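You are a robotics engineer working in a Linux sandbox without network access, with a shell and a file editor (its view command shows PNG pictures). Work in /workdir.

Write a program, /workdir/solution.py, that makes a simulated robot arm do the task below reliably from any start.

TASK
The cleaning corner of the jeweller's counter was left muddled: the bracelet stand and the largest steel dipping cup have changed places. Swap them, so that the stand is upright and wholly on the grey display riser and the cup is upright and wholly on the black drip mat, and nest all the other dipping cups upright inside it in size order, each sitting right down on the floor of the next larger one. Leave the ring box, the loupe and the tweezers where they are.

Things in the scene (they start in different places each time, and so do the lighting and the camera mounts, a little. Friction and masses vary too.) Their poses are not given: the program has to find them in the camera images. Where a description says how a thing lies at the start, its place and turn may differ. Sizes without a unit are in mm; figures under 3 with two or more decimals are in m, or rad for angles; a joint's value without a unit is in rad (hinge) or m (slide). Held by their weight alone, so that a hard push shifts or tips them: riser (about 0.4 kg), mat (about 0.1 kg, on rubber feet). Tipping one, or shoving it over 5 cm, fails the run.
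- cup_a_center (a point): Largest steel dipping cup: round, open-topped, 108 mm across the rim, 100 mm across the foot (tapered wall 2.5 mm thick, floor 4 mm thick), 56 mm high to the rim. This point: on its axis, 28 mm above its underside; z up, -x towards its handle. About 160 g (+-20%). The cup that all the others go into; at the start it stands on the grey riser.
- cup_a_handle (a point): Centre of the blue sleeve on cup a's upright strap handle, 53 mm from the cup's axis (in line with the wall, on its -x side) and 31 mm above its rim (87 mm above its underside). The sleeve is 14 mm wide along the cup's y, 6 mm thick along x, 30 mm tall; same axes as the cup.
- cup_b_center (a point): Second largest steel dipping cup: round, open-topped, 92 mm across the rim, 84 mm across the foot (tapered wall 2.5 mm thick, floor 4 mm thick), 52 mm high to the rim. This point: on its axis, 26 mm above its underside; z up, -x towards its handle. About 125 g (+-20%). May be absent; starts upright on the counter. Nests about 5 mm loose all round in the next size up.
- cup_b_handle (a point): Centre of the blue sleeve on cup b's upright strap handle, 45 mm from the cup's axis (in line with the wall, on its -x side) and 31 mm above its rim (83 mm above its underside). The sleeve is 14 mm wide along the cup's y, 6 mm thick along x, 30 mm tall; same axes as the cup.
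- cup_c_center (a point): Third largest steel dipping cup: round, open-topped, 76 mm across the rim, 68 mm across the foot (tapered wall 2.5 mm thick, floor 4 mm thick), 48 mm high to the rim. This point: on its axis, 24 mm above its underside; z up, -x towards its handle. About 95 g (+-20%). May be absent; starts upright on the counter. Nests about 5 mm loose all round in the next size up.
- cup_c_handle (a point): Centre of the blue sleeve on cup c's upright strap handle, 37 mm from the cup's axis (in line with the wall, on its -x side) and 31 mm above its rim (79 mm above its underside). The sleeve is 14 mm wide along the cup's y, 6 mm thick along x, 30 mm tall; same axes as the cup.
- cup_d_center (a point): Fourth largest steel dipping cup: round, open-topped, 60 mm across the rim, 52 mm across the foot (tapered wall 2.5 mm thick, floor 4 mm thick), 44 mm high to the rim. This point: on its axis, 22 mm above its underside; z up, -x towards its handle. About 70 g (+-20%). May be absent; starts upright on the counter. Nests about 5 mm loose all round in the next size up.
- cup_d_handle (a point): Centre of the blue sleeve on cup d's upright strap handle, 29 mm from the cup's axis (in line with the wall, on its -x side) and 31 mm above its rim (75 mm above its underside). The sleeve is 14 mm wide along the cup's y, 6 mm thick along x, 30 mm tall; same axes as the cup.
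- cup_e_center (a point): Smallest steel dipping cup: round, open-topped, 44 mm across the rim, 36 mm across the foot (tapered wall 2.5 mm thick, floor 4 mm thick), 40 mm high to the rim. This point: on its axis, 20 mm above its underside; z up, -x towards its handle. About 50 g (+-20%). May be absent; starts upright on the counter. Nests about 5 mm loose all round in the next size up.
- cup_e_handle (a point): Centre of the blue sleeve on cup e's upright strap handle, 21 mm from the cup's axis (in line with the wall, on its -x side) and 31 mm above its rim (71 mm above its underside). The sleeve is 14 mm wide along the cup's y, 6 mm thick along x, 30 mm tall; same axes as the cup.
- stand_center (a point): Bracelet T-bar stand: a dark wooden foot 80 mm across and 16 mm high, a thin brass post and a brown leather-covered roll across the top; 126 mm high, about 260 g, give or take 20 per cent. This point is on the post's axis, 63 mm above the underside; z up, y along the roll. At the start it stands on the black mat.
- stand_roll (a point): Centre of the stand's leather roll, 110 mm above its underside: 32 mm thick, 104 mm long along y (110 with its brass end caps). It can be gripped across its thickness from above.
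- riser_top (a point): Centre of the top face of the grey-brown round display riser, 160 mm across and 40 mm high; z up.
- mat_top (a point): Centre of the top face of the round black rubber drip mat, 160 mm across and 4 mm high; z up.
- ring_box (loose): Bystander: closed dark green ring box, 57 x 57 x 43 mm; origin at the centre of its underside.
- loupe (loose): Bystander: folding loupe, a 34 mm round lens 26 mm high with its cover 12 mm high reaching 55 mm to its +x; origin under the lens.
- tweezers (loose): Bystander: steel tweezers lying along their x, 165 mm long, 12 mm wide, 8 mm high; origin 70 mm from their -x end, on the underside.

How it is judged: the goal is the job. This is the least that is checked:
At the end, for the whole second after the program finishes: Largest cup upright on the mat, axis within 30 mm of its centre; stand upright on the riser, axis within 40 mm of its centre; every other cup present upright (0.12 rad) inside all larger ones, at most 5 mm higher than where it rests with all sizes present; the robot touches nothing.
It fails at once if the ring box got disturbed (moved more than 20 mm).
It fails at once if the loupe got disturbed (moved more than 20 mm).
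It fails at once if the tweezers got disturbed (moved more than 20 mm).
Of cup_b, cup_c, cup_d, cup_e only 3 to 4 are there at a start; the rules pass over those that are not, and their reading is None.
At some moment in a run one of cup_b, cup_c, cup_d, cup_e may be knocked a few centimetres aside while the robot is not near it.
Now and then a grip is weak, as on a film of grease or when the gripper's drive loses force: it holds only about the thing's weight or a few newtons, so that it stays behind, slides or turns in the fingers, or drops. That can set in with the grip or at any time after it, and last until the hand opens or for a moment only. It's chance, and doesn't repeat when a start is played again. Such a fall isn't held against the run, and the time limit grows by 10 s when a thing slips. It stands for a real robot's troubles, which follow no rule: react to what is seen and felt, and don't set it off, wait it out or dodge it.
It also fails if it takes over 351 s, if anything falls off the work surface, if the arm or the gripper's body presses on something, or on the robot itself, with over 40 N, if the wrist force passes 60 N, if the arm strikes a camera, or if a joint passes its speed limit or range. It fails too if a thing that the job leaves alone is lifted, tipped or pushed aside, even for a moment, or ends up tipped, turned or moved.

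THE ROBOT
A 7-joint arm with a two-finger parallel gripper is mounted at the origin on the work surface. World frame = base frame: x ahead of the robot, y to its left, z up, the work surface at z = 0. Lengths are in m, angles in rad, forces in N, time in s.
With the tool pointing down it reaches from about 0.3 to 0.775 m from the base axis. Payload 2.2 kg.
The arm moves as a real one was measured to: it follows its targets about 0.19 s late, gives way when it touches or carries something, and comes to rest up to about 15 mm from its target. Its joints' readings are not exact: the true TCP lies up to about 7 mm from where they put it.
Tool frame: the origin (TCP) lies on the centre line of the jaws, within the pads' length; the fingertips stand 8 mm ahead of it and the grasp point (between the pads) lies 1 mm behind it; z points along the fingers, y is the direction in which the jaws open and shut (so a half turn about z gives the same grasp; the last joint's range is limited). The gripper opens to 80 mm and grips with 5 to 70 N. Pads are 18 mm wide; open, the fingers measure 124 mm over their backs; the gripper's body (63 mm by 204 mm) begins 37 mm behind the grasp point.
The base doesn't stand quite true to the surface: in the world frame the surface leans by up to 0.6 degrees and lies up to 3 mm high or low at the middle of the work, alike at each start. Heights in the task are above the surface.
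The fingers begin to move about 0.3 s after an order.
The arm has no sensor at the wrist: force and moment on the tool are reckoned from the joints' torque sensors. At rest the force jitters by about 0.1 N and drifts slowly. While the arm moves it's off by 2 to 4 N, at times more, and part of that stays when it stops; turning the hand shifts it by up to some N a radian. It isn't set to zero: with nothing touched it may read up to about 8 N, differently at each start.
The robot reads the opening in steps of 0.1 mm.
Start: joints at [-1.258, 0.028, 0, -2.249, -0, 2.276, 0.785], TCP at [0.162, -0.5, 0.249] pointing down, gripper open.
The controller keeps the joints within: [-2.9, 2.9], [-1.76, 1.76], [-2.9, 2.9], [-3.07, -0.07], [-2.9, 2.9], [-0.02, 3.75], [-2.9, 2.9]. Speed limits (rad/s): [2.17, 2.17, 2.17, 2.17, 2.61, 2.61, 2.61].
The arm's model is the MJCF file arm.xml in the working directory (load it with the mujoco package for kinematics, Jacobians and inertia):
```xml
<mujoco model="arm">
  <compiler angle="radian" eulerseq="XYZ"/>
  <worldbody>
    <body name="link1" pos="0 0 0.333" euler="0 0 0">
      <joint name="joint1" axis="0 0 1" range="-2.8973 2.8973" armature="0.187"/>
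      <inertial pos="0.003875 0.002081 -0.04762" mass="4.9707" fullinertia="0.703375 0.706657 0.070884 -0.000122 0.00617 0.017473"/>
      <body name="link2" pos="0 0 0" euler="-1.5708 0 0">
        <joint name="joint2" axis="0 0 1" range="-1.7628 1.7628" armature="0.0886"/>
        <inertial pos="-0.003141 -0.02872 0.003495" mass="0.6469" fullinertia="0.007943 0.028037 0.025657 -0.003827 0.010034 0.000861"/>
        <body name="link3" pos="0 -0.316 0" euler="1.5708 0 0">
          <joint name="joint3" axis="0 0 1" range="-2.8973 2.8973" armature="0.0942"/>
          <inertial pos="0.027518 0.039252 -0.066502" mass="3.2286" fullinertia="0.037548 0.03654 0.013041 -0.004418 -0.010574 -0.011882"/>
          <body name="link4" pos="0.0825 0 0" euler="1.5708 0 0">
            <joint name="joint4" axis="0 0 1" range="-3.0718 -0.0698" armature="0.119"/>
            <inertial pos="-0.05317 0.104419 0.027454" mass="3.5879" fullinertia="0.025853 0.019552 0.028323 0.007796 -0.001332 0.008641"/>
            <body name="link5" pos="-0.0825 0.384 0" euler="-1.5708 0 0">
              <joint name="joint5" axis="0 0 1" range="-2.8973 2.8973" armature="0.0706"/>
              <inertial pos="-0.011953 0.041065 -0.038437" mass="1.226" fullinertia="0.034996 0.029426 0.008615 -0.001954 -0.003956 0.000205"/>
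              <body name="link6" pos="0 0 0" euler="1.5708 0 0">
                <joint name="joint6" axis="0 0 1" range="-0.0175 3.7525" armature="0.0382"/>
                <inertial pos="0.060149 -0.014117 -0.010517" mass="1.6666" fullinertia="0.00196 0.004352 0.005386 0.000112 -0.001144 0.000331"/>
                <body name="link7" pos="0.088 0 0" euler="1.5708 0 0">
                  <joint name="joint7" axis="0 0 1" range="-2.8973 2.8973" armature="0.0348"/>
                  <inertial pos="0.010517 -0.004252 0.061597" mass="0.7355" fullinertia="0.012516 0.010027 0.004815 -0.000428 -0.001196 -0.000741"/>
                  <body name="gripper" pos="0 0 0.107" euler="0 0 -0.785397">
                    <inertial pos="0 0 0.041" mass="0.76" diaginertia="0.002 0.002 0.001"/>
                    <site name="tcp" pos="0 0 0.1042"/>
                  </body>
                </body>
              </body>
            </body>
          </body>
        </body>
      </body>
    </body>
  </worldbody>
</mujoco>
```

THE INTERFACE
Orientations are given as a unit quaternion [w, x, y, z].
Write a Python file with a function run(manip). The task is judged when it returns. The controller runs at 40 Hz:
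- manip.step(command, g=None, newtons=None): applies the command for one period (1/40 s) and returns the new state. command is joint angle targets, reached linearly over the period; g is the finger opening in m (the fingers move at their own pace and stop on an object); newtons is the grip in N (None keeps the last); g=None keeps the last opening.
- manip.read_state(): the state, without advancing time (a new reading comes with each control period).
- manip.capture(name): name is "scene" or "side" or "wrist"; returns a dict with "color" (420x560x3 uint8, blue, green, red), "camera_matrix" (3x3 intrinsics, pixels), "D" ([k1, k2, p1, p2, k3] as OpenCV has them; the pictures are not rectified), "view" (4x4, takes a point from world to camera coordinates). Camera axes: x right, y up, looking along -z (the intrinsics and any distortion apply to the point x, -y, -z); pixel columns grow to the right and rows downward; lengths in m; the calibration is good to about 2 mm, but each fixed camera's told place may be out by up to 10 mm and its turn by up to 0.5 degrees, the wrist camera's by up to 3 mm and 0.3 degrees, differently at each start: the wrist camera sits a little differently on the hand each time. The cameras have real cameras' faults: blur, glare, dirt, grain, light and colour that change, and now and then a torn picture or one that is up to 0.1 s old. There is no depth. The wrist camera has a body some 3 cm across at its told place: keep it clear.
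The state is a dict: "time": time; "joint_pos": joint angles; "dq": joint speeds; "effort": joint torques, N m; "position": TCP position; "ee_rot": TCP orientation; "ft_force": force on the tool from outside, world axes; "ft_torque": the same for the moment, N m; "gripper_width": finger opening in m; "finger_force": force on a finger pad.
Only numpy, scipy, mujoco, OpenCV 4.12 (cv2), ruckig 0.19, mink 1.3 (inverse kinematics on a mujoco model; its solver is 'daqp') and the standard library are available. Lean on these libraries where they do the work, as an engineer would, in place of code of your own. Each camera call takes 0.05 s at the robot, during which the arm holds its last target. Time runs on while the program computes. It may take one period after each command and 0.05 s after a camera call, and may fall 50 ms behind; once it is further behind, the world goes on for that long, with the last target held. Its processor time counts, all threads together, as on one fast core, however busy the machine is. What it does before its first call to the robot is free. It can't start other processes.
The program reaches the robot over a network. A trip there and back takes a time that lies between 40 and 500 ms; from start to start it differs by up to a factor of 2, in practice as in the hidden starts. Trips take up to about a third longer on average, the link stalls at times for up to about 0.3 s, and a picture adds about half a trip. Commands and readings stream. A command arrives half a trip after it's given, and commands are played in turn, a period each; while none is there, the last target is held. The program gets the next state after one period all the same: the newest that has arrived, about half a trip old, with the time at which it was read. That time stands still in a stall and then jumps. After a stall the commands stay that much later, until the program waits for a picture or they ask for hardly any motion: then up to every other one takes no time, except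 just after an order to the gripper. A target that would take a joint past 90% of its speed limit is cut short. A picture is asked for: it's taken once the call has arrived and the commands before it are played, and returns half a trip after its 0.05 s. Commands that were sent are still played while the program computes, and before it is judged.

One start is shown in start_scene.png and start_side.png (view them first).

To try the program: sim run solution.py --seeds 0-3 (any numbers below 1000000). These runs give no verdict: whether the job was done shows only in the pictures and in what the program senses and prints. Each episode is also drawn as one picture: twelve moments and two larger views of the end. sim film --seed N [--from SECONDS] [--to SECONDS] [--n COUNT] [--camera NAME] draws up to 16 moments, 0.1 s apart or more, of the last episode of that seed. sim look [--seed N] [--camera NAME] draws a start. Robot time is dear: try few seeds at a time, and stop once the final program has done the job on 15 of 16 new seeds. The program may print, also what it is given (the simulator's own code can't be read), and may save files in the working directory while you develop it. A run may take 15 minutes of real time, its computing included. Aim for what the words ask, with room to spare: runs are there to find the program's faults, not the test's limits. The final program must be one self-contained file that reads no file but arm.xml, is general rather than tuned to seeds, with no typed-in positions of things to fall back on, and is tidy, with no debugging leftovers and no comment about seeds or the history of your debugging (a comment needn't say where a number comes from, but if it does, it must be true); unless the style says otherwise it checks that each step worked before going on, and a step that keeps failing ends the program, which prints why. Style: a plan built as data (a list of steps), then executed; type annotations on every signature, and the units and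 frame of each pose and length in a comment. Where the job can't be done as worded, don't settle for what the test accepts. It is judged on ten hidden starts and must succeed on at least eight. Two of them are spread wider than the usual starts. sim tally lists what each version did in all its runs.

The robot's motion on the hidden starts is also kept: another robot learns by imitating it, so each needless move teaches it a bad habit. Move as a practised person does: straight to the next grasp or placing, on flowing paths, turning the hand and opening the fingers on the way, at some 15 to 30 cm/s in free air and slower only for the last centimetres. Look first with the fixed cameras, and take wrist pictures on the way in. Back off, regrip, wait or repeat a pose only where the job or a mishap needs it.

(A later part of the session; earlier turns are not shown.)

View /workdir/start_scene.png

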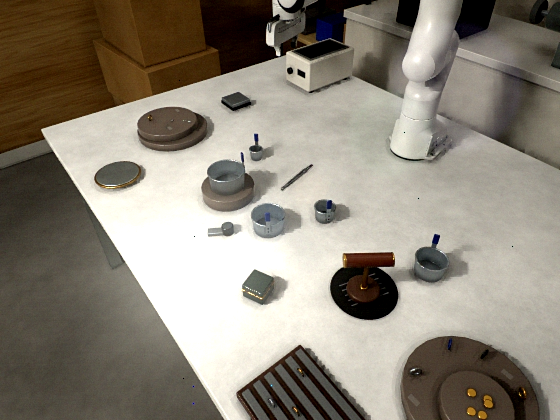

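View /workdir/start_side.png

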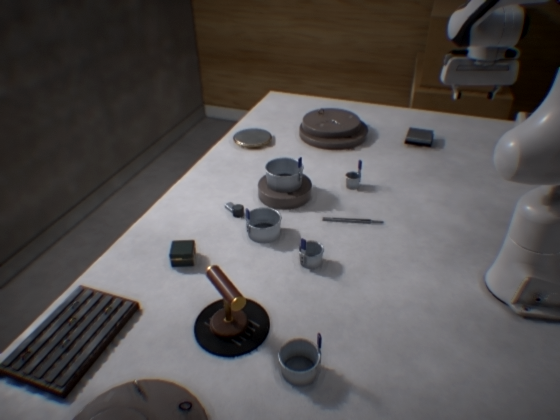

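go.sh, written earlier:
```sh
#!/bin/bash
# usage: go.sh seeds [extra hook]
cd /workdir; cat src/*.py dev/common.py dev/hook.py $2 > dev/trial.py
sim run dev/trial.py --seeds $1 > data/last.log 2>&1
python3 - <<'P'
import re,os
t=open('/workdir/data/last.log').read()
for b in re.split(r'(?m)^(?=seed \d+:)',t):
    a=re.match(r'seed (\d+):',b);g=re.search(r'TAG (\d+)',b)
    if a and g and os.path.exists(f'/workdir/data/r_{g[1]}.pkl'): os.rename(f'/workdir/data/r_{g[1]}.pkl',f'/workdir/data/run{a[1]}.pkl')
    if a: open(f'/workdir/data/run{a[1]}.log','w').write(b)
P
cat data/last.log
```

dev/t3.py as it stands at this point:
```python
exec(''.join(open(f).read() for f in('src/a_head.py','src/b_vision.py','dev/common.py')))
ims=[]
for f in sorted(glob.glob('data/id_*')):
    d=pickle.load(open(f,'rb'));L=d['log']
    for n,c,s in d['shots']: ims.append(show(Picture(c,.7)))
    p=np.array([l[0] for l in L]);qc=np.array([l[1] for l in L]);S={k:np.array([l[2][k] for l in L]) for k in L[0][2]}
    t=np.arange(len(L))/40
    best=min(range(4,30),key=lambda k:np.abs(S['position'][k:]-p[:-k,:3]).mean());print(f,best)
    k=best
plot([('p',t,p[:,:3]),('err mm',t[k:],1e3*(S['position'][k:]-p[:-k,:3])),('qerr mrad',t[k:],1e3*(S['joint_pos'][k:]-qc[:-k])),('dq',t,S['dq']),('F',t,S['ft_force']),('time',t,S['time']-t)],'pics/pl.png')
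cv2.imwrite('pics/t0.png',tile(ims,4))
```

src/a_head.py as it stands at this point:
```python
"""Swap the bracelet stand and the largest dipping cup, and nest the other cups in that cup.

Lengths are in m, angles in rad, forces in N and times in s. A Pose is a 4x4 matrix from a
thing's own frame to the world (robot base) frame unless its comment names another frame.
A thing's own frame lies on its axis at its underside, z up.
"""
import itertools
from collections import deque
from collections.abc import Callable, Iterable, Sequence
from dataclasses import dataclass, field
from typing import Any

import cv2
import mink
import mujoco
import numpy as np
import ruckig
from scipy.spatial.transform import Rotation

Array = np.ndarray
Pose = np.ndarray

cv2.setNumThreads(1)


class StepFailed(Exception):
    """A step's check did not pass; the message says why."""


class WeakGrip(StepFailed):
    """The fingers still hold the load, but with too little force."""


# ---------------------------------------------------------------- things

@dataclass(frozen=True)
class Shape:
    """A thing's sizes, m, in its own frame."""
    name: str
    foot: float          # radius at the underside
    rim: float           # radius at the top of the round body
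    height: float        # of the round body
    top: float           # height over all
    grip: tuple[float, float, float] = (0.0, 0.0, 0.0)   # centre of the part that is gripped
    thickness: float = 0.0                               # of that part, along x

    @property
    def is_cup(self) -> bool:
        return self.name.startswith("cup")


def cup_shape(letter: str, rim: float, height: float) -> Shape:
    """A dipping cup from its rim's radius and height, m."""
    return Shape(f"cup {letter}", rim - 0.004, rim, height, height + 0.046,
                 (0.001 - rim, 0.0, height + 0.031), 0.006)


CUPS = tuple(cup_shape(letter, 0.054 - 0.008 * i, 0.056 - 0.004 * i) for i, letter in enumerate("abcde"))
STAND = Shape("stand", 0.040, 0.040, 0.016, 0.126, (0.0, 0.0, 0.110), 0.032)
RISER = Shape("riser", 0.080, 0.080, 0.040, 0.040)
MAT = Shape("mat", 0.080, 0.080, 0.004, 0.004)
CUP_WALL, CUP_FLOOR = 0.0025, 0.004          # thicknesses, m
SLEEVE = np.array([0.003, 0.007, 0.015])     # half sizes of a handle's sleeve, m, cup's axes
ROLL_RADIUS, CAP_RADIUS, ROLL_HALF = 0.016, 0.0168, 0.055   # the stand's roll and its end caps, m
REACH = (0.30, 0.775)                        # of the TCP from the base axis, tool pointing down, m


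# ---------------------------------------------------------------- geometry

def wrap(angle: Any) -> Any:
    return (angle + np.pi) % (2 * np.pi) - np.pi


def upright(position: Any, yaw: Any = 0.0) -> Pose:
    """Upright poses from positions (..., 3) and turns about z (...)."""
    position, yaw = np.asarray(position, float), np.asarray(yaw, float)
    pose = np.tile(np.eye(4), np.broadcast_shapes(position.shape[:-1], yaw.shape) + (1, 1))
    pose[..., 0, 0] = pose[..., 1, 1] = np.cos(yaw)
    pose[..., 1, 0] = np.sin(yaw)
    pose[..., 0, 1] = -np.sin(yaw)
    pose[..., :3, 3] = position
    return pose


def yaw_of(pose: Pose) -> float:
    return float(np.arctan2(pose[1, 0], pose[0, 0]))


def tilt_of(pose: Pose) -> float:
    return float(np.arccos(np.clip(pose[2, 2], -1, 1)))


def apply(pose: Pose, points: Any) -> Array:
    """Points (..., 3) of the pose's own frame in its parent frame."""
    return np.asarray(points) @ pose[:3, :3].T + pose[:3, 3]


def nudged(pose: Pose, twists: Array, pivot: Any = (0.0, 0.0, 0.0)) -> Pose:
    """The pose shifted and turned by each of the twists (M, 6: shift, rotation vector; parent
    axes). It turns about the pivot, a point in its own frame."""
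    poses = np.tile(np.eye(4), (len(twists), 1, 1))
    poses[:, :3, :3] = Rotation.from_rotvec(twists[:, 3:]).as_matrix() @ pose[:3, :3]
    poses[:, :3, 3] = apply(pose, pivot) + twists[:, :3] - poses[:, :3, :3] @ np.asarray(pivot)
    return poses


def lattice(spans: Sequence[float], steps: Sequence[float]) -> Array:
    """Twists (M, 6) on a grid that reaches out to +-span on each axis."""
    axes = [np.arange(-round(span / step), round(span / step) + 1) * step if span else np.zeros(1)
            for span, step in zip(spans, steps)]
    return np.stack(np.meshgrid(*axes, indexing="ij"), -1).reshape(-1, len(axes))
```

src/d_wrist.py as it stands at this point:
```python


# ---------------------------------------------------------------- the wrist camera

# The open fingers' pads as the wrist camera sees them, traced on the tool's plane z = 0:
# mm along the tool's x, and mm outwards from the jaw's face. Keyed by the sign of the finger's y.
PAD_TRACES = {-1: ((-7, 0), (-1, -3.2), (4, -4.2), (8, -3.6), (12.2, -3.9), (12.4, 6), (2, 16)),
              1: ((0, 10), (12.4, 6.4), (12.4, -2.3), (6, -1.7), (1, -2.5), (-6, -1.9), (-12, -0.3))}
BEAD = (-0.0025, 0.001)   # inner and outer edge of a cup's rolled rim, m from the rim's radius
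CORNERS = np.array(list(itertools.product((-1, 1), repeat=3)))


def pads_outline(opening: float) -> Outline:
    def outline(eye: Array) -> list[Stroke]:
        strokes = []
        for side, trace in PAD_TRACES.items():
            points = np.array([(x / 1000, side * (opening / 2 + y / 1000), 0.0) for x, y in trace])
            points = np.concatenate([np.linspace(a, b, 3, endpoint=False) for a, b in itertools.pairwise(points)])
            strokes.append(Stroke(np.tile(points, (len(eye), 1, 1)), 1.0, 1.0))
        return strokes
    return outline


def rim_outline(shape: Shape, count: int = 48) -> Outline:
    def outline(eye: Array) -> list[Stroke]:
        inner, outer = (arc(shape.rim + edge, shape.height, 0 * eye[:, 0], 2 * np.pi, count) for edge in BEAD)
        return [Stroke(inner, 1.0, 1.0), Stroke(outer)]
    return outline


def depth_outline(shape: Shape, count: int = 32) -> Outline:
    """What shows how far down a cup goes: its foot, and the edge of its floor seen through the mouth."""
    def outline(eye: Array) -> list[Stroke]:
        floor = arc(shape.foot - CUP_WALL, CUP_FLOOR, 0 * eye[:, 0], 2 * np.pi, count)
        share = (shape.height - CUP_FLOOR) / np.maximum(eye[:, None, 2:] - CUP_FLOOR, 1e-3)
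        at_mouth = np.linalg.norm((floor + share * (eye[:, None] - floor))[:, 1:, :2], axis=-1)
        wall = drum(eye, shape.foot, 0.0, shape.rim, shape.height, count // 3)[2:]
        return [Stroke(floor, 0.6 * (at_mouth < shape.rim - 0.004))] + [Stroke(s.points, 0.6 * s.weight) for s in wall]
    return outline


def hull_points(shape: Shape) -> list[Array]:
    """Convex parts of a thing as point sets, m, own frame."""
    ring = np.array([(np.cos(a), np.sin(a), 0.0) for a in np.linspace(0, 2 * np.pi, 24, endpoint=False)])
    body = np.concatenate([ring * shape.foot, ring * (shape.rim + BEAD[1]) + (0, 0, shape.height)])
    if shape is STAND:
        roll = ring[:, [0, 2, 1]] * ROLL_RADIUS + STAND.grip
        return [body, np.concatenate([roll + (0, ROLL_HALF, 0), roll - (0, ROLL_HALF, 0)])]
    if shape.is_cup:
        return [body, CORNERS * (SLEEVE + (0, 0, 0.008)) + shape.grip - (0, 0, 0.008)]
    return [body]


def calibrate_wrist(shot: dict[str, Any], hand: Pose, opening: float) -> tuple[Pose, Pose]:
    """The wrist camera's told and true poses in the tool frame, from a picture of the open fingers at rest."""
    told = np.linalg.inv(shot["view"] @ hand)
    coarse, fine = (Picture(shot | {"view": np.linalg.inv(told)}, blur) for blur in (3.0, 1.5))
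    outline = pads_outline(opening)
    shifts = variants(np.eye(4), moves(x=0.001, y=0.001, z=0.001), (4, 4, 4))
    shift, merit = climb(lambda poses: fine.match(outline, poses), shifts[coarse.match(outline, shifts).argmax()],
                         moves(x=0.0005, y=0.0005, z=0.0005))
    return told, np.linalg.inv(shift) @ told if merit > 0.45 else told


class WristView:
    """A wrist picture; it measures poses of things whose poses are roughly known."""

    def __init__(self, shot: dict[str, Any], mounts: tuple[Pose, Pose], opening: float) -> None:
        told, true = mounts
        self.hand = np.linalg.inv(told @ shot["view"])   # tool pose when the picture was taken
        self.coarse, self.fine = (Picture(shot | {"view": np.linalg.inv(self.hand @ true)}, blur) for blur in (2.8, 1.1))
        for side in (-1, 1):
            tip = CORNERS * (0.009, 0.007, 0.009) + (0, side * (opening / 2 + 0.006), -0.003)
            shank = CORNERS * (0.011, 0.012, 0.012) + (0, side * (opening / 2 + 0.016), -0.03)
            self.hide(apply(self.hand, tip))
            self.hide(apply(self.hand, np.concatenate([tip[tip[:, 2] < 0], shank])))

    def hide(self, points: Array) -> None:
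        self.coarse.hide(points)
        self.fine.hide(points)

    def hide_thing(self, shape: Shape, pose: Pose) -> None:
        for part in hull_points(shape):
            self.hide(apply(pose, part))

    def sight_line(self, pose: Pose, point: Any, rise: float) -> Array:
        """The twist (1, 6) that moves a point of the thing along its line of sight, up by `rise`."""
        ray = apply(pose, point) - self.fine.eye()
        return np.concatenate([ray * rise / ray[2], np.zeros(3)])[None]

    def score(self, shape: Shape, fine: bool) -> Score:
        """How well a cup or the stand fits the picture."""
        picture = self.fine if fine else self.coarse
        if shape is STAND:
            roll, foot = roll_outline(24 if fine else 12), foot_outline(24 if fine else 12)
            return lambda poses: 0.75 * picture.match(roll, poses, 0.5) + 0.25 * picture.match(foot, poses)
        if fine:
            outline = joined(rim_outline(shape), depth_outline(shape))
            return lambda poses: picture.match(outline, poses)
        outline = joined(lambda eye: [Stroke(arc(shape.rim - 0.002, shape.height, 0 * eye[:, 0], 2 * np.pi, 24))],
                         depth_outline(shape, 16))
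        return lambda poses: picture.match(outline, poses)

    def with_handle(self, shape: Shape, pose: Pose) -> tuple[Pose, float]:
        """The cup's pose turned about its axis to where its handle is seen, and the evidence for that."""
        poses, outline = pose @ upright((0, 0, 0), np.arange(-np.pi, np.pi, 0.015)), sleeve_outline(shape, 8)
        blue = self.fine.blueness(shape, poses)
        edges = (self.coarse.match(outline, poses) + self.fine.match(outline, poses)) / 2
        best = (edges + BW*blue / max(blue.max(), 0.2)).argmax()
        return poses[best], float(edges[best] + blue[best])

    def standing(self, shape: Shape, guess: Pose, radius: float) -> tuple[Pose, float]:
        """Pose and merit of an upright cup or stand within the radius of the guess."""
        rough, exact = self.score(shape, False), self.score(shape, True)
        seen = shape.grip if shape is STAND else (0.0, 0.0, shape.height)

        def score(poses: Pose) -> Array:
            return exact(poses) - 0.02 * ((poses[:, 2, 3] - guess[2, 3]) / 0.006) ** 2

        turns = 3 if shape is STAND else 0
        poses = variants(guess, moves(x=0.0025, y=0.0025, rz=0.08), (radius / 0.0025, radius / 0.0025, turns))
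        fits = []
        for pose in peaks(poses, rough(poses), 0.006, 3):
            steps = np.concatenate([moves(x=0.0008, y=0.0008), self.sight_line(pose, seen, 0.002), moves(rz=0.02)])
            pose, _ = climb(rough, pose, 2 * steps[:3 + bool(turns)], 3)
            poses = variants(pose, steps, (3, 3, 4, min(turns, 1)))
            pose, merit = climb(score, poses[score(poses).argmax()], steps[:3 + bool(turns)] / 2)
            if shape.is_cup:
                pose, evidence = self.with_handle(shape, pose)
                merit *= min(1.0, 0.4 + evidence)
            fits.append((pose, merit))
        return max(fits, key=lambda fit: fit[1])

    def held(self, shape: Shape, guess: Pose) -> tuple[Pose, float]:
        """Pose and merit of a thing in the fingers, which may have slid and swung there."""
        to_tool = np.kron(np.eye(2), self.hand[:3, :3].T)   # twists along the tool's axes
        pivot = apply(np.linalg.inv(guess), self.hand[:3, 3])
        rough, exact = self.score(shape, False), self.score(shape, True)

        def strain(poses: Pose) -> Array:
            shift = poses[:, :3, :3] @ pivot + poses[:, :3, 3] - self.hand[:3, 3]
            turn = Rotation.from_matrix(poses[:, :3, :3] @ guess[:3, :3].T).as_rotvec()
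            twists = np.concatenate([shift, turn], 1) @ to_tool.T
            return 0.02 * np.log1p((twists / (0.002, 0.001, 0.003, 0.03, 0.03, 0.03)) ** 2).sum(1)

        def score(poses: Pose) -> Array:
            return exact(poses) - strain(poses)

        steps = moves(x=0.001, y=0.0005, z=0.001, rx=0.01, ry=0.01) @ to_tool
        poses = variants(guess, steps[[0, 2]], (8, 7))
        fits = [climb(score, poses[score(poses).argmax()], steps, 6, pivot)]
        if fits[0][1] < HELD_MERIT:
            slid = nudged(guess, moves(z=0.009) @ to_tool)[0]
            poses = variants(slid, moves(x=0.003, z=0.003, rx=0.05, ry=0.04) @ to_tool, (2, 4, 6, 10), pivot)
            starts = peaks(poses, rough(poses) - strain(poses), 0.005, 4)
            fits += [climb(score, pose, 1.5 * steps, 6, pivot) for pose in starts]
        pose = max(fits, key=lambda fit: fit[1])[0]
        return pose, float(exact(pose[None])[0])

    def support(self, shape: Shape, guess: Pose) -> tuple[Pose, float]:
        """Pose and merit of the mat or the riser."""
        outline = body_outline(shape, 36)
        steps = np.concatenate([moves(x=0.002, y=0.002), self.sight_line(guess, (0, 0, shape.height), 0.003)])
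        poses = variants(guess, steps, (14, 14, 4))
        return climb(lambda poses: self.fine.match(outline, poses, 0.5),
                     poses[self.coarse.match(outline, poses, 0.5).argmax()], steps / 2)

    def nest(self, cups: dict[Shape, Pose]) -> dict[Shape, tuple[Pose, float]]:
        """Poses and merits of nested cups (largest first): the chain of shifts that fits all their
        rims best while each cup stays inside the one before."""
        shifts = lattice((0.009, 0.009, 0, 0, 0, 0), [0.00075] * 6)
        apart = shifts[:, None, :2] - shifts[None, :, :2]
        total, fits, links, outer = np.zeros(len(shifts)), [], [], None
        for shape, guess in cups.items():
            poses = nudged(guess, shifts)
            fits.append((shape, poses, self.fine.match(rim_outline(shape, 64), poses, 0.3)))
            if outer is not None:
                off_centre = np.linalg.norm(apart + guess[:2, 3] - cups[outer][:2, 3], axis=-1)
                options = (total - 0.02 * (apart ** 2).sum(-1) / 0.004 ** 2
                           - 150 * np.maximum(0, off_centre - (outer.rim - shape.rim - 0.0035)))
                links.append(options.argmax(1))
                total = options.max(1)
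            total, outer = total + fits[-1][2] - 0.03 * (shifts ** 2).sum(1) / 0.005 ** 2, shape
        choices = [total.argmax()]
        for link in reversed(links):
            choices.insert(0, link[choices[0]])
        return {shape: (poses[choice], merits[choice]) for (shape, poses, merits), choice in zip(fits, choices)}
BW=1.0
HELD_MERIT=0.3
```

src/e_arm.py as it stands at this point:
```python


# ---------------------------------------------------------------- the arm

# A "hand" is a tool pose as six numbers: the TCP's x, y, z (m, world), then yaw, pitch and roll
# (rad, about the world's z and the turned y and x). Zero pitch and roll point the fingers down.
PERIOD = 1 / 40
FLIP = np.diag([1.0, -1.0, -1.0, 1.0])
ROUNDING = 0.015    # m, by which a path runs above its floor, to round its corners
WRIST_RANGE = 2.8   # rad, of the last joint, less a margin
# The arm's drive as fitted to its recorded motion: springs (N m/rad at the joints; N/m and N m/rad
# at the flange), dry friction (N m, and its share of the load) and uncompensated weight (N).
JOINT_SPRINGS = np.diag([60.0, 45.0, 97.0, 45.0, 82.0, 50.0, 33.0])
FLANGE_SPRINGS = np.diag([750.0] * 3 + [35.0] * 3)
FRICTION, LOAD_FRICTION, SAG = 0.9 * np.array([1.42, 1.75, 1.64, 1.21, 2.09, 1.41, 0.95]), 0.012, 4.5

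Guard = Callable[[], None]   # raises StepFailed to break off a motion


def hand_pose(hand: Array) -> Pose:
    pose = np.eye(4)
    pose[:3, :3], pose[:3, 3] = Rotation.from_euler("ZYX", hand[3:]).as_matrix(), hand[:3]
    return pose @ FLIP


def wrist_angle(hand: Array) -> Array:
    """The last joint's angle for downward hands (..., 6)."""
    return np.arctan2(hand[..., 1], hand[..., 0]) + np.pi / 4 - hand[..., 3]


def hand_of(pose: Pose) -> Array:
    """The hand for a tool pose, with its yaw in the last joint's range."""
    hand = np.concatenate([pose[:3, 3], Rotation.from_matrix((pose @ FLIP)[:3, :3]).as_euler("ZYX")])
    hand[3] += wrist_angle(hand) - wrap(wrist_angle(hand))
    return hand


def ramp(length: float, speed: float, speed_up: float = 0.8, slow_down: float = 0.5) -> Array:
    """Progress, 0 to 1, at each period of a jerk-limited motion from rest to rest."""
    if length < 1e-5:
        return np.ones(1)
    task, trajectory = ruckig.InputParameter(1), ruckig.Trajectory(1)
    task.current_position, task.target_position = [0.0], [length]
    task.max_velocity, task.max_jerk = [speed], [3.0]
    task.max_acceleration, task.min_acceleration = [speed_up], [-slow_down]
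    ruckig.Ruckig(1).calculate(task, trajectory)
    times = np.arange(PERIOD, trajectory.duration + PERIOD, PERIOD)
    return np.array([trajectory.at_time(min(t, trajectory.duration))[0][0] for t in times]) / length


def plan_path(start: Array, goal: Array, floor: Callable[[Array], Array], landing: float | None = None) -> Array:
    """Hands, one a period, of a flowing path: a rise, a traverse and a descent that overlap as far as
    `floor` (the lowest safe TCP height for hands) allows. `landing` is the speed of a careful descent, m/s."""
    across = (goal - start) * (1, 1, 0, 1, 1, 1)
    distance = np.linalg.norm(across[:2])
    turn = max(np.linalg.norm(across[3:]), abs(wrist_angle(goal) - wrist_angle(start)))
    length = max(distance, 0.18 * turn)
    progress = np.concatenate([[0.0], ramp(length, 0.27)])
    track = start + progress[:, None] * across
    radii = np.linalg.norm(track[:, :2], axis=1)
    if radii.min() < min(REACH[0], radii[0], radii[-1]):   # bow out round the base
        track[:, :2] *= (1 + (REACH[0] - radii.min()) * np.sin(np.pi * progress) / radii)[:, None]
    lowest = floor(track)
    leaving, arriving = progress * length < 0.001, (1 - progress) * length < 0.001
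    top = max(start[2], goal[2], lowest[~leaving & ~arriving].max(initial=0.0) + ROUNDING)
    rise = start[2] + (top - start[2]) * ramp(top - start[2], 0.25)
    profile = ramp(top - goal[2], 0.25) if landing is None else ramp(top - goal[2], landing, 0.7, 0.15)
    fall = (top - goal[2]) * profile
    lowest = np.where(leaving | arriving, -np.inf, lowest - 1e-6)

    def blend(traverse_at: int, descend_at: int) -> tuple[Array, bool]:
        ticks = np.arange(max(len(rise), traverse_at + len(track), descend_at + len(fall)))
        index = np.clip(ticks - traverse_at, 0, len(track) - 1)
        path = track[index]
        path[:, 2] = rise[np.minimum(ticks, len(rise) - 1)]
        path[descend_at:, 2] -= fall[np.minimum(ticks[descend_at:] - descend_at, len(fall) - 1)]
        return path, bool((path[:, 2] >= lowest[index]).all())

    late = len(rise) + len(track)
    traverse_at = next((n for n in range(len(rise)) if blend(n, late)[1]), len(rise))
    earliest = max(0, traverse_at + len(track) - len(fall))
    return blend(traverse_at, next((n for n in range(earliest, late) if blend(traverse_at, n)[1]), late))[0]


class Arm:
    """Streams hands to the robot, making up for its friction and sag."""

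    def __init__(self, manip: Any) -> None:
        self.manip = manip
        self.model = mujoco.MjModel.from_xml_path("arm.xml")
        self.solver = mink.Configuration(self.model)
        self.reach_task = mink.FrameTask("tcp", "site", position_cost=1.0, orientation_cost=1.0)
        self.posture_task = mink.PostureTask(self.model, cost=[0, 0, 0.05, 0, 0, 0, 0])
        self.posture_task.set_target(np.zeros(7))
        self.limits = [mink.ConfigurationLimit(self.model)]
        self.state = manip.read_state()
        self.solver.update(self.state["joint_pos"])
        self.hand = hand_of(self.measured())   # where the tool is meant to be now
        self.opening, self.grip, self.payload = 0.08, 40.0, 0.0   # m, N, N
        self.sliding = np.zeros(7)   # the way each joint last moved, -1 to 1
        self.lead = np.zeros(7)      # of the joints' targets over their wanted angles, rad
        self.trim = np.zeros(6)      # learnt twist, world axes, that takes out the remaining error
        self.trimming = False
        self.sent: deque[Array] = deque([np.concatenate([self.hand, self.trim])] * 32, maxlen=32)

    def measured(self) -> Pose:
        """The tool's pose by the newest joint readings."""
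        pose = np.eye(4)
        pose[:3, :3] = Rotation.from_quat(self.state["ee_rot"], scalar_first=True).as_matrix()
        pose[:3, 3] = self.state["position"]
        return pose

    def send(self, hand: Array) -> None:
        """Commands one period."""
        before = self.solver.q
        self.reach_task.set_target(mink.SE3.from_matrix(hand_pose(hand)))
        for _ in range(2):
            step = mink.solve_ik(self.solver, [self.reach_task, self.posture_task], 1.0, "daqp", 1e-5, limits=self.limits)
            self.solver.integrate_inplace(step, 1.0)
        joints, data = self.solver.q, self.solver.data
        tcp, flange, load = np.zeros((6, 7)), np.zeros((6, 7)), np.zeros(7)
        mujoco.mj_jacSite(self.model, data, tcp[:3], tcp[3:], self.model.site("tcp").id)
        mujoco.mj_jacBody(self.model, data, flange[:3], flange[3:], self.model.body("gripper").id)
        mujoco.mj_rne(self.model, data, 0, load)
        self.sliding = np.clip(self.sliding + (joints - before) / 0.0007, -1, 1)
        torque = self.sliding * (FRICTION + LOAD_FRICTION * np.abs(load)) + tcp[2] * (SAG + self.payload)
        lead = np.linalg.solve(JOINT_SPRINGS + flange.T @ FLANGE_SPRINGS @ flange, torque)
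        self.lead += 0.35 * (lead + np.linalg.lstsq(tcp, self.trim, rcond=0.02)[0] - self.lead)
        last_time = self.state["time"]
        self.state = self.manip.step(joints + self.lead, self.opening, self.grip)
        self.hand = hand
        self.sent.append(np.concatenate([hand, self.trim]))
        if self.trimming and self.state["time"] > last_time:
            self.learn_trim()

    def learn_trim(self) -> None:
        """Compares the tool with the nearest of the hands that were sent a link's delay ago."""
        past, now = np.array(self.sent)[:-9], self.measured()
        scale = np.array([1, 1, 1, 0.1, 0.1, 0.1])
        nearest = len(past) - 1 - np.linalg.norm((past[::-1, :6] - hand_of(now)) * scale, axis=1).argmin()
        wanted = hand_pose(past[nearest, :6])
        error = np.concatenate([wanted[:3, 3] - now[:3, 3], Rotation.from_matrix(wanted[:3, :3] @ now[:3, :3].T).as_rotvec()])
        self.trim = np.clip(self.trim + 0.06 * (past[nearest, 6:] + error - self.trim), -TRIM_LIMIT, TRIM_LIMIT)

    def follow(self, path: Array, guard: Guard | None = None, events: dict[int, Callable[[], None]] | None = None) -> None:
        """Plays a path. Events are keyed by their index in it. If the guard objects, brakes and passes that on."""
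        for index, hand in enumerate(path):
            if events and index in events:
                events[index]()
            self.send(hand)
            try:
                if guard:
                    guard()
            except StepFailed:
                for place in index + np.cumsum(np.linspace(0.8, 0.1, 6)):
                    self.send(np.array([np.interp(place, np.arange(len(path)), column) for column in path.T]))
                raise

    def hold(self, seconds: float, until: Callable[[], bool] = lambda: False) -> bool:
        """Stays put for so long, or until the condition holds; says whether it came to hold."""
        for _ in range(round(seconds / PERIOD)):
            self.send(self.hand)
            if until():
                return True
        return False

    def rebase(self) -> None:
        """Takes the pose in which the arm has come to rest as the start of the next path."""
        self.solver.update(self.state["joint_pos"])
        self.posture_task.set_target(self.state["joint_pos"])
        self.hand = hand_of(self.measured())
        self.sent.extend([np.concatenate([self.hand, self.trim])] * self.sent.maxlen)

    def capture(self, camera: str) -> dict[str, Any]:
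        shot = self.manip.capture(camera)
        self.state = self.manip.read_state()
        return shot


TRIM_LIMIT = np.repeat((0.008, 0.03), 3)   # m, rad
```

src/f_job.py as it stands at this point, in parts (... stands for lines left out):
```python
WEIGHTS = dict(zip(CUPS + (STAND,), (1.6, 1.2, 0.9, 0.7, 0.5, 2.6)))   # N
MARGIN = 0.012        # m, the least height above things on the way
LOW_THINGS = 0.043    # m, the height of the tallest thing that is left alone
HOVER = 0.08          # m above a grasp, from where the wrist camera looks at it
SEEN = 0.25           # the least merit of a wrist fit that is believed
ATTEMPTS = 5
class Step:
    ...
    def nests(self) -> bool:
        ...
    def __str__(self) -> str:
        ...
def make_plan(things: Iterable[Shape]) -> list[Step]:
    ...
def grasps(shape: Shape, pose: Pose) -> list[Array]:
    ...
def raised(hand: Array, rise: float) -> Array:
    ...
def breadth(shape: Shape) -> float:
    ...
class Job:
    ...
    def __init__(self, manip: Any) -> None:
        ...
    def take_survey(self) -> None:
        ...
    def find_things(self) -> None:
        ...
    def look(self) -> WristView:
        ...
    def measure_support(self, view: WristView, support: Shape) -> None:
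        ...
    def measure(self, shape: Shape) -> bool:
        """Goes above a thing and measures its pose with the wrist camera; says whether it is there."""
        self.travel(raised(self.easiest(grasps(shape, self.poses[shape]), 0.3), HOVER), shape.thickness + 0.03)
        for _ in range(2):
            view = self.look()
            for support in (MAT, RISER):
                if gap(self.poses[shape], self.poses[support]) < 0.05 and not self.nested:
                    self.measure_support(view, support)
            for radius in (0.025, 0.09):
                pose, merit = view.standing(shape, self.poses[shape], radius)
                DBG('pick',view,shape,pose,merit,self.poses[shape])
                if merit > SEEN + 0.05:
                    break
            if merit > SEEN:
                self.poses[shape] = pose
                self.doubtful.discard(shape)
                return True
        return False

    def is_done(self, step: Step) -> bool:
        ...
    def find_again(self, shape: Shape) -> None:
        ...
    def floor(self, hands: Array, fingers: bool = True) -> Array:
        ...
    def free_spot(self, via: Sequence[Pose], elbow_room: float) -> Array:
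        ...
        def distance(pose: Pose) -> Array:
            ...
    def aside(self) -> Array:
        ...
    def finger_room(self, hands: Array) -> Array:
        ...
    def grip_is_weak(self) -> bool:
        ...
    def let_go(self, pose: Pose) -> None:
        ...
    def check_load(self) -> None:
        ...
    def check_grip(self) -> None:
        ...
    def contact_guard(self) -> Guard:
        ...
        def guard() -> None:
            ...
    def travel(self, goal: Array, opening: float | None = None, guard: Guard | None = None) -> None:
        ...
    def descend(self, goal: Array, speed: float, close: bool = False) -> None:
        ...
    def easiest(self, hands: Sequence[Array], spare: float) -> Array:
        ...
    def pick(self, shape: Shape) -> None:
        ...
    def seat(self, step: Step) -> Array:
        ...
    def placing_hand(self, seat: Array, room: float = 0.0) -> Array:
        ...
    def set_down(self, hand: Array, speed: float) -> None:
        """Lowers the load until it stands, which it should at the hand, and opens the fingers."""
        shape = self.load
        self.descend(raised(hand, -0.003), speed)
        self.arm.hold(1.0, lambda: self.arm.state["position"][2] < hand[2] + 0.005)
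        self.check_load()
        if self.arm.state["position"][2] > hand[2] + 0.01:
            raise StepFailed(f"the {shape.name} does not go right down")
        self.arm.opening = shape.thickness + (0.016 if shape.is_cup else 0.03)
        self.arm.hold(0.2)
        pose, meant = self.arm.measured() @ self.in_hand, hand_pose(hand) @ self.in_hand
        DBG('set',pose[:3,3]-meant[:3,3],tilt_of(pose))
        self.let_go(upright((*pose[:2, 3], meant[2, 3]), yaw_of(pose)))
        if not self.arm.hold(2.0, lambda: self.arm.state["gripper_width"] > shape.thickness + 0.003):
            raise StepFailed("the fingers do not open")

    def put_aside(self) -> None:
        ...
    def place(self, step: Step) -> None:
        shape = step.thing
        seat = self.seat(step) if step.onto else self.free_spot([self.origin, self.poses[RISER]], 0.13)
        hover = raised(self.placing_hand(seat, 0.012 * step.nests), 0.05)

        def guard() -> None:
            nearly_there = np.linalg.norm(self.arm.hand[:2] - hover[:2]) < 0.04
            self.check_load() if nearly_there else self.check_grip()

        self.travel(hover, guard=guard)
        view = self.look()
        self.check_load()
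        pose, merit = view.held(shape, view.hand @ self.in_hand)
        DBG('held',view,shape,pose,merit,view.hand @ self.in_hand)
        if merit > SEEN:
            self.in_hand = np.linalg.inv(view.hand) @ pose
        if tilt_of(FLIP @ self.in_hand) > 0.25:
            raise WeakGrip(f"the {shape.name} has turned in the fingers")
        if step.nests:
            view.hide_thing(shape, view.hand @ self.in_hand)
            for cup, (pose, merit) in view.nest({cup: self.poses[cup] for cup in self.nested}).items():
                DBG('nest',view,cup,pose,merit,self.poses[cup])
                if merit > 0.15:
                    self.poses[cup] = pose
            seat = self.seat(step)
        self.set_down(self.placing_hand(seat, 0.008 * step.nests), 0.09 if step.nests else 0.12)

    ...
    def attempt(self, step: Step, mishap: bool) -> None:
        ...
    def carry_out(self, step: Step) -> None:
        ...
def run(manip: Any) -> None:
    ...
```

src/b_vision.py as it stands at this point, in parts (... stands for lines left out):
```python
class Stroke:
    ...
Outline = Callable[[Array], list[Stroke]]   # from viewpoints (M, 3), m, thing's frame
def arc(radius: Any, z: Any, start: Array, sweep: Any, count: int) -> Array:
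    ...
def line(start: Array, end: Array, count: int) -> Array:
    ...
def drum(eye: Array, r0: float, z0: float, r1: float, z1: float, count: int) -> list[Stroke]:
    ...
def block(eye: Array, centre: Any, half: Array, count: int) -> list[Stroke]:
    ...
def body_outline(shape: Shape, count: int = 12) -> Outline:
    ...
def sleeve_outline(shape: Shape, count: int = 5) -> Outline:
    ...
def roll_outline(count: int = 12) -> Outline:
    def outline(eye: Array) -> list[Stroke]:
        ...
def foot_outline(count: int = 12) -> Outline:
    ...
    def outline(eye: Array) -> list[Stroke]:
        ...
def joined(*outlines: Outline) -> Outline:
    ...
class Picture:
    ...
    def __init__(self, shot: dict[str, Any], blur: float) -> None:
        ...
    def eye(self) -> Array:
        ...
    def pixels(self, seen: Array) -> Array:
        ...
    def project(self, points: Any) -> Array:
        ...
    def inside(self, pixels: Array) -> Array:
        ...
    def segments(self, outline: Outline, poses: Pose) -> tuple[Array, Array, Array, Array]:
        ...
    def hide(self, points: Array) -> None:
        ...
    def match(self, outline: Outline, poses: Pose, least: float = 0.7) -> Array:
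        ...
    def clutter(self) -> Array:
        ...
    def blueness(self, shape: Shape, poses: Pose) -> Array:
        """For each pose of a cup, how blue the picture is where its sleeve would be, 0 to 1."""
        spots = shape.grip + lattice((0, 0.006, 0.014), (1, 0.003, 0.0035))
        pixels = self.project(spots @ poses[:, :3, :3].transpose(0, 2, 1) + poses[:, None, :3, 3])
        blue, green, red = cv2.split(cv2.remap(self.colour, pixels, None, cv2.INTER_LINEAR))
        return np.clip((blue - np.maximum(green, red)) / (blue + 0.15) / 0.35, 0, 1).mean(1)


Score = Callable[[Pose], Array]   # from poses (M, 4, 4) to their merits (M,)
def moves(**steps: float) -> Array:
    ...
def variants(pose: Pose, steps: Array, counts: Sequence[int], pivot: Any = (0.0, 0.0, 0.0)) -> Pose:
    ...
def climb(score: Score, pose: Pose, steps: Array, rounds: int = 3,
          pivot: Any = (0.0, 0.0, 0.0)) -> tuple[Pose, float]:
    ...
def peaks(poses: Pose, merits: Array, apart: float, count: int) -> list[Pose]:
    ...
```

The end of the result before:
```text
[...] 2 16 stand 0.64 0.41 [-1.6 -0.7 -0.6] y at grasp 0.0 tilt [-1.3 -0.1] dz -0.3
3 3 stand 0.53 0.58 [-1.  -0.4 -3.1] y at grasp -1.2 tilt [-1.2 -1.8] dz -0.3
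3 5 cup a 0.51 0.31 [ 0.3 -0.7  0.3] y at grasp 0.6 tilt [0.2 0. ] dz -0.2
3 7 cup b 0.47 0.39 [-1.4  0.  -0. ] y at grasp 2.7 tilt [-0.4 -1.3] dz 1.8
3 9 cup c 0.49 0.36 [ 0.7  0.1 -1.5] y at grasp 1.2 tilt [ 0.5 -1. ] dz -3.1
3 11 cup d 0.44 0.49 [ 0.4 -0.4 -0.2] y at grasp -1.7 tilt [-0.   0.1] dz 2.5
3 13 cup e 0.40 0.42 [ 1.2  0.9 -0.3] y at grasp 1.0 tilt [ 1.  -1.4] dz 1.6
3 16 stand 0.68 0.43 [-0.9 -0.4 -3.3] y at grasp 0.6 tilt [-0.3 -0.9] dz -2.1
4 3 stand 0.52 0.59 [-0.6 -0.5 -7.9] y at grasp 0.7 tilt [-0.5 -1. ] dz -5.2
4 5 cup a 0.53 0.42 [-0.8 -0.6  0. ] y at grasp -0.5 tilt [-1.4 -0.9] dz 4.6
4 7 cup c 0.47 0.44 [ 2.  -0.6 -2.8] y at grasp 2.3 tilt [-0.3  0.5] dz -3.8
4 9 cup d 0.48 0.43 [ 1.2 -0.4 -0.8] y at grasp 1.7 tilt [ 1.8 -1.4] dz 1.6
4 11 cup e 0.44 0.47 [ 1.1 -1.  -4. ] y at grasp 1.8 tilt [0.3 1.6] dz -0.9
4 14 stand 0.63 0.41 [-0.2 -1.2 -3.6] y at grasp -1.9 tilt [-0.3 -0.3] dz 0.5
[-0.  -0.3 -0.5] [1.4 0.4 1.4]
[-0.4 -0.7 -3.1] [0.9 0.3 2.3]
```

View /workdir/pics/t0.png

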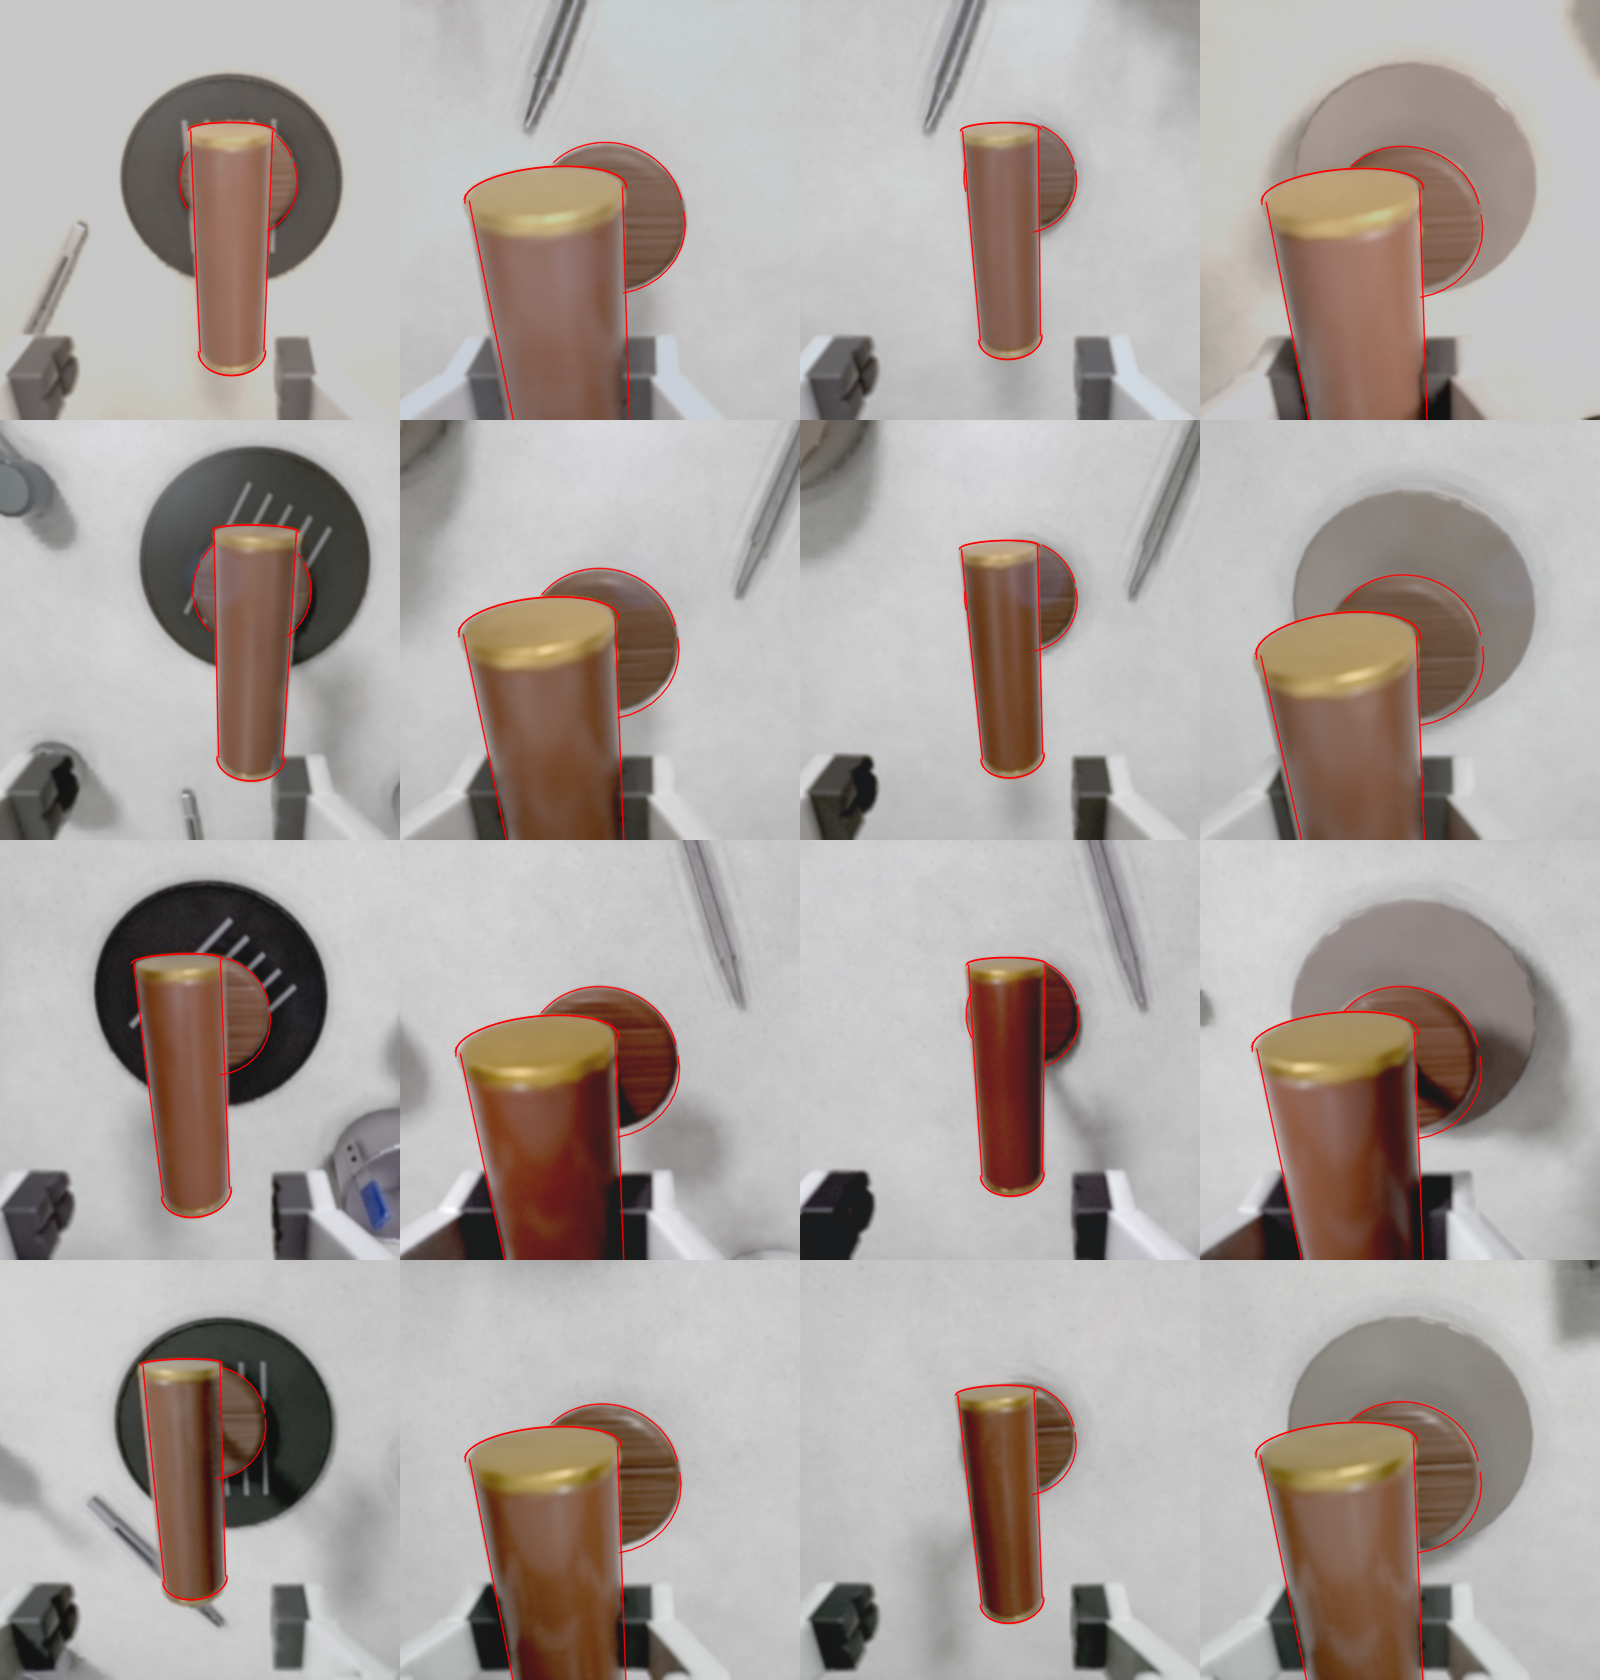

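```bash
cd /workdir; python3 - <<'E'
exec(open('dev/sub.py').read())
sub('src/a_head.py',"0.016, 0.0168, 0.055","0.016, 0.0172, 0.055")
sub('src/d_wrist.py',"BW*","","BW=1.0\n","","HELD_MERIT=0.3\n","","HELD_MERIT","0.3",
"/ 0.006) ** 2\n\n        turns","/ (0.003 if shape is STAND else 0.006)) ** 2\n\n        turns",
"        pose = max(fits, key=lambda fit: fit[1])[0]\n        return pose, float(exact","        pose = max(fits, key=lambda fit: fit[1] + 0.04 * (fit is fits[0]))[0]\n        return pose, float(exact")
sub('src/e_arm.py',"landing, 0.7, 0.15)","landing, 0.7, 0.11)","self.trim + 0.06 *","self.trim + 0.09 *",
"+ tcp[2] * (SAG + self.payload)","+ BIAS + tcp[2] * (SAG + self.payload)",
"0.012, 4.5\n","0.012, 4.5\nBIAS = np.array([-0.45, 0.0, -0.35, 0.0, 0.0, 0.0, -0.15])\n",
"dry friction (N m, and its share of the load) and uncompensated weight (N).","dry friction (N m, and its share of the load), uncompensated weight (N) and bias (N m).")
sub('src/f_job.py',"raised(hand, -0.003)","raised(hand, -0.001)",
'''                self.poses[shape] = pose
                self.doubtful''','''                if shape is CUPS[0] and gap(pose, self.poses[RISER]) < 0.04:   # its rim tells the height best
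                    self.poses[RISER][2, 3] = pose[2, 3] - RISER.height
                self.poses[shape] = pose
                self.doubtful''',
'''            view = self.look()
            for support''','''            view = self.look()
            for cup in self.nested:
                view.hide(apply(self.poses[cup], hull_points(cup)[1]))
            for support''',
'''            view.hide_thing(shape, view.hand @ self.in_hand)
''','''            view.hide_thing(shape, view.hand @ self.in_hand)
            for cup in self.nested:
                view.hide(apply(self.poses[cup], hull_points(cup)[1]))
''')
sub('src/b_vision.py',"        return np.clip((blue - np.maximum(green, red)) / (blue + 0.15) / 0.35, 0, 1).mean(1)","        shown = cv2.remap(self.open, pixels, None, cv2.INTER_NEAREST)\n        return (shown * np.clip((blue - np.maximum(green, red)) / (blue + 0.15) / 0.35, 0, 1)).mean(1)")
E
cat > dev/brief.py <<'E'
import re,sys,pickle,numpy as np
for sd in sys.argv[1:]:
    t=open(f'/workdir/data/run{sd}.log').read();L=t.split('\n')
    print(L[0],L[1][L[1].find('{'):])
    def mm(k): return min([float(x) for x in re.findall(rf'{k} \S+(?: \w)? m(\S+)',t)] or [9])
    nest=[np.hypot(float(a),float(b)) for a,b in re.findall(r'nest cup \w m\S+ d\((\S+?),(\S+?),',t)]
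    st=np.array([[float(x) for x in s.split()] for s in re.findall(r'set \[(.*?)\]',t)]).reshape(-1,3)*1e3
    print('   min merits pick %.2f held %.2f nest %.2f | nest shift max %.1f | set xy max %.1f z'%(mm('pick'),mm('held'),mm('nest'),max(nest+[0]),np.hypot(st[:,0],st[:,1]).max(initial=0)),st[:,2].round(1))
    for l in L[2:]:
        if l.strip() and not re.search(r'#\d+ |set \[|printed|TAG|drawn|^\d+ run|fail$',l): print('  ',l.strip()[:170])
    try: R=pickle.load(open(f'/workdir/data/run{sd}.pkl','rb'))
    except Exception: continue
    S=[l[2] for l in R['log']];G=[l[1] for l in R['log']];on=0;seen=False
    for i,s in enumerate(S):
        if G[i]>0: on=0;seen=False
        elif s['finger_force']>30 and not on: on=s['time']
        elif on and s['finger_force']<20 and not seen: seen=True;print('   WEAK at %.1f (%.1f s after grip) z %.3f'%(s['time'],s['time']-on,s['position'][2]),[(round(x['finger_force'],1),round(x['gripper_width']*1e3,1)) for x in S[i:i+48:4]])
E
dev/go.sh 5-10 >/dev/null; python3 dev/brief.py 5 6 7 8 9 10
```

```text
seed 5: ran (73.32 s, 2.17 s of it while the program computed) {'wrist_N': 5.0, 'joint_speed': 0.58}
   min merits pick 0.42 held 0.31 nest 0.48 | nest shift max 3.0 | set xy max 2.1 z [-2.7  0.9  1.1  2.2  2.   0.3]
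   1.8 survey [('cup d', 0.85), ('cup b', 0.81), ('cup c', 0.74), ('cup e', 0.28)]
   60.0 done? [ 0.0039 -0.0018  0.0008]
   71.1 done? [-0.0001 -0.0011 -0.0038]
   Done.
seed 6: ran (87.63 s, 2.92 s of it while the program computed) {'wrist_N': 7.45, 'joint_speed': 0.5}
   min merits pick 0.11 held 0.26 nest 0.39 | nest shift max 4.8 | set xy max 2.2 z [ 3.5 -0.1  4.1  0.7  2.   2.2  3.4]
   2.5 survey [('cup c', 0.9), ('cup d', 0.85), ('cup b', 0.83), ('cup e', 0.61)]
   73.0 done? [ 0.0009 -0.0007 -0.0005]
   85.2 done? [ 0.0026 -0.0006  0.    ]
   Done.
seed 7: ran (73.89 s, 2.69 s of it while the program computed) {'wrist_N': 3.73, 'joint_speed': 0.54}
   min merits pick 0.12 held 0.33 nest 0.55 | nest shift max 3.7 | set xy max 1.5 z [-0.1  1.9  1.4  1.7  1.8  0.9]
   2.0 survey [('cup c', 0.88), ('cup b', 0.86), ('cup e', 0.82), ('cup d', 0.26)]
   60.2 done? [ 0.0015  0.0007 -0.0011]
   71.7 done? [-0.0001 -0.0005 -0.0023]
   Done.
seed 8: ran (71.73 s, 3.28 s of it while the program computed) {'wrist_N': 8.19, 'joint_speed': 0.51}
   min merits pick 0.02 held 0.40 nest 0.42 | nest shift max 3.7 | set xy max 2.3 z [ 3.5  1.3  1.4  1.5 -0.2  0.8]
   2.8 survey [('cup d', 0.85), ('cup b', 0.76), ('cup c', 0.7), ('cup e', 0.23)]
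   58.8 done? [ 0.0021 -0.0024  0.0008]
   69.6 done? [ 0.0027 -0.0007 -0.0014]
   Done.
seed 9: ran (70.04 s, 1.8 s of it while the program computed) {'wrist_N': 5.87, 'joint_speed': 0.56}
   min merits pick 0.11 held 0.33 nest 0.52 | nest shift max 4.4 | set xy max 1.6 z [-2.5  1.4 -0.6  0.4  1.4 -0. ]
   1.6 survey [('cup e', 0.79), ('cup c', 0.7), ('cup d', 0.58), ('cup b', 0.27)]
   56.4 done? [ 0.0031 -0.0005 -0.0013]
   67.7 done? [ 0.0022 -0.0018 -0.0023]
   Done.
seed 10: ran (73.31 s, 2.0 s of it while the program computed) {'wrist_N': 7.71, 'joint_speed': 0.51}
   min merits pick 0.11 held 0.38 nest 0.48 | nest shift max 4.8 | set xy max 2.3 z [ 0.2  0.7 -0.9  1.5 -1.2  1.3]
   2.0 survey [('cup d', 0.91), ('cup b', 0.73), ('cup e', 0.66), ('cup c', 0.34)]
   59.5 done? [ 0.0046 -0.0011  0.0019]
   71.0 done? [ 0.0012 -0.0024 -0.0029]
   Done.
```

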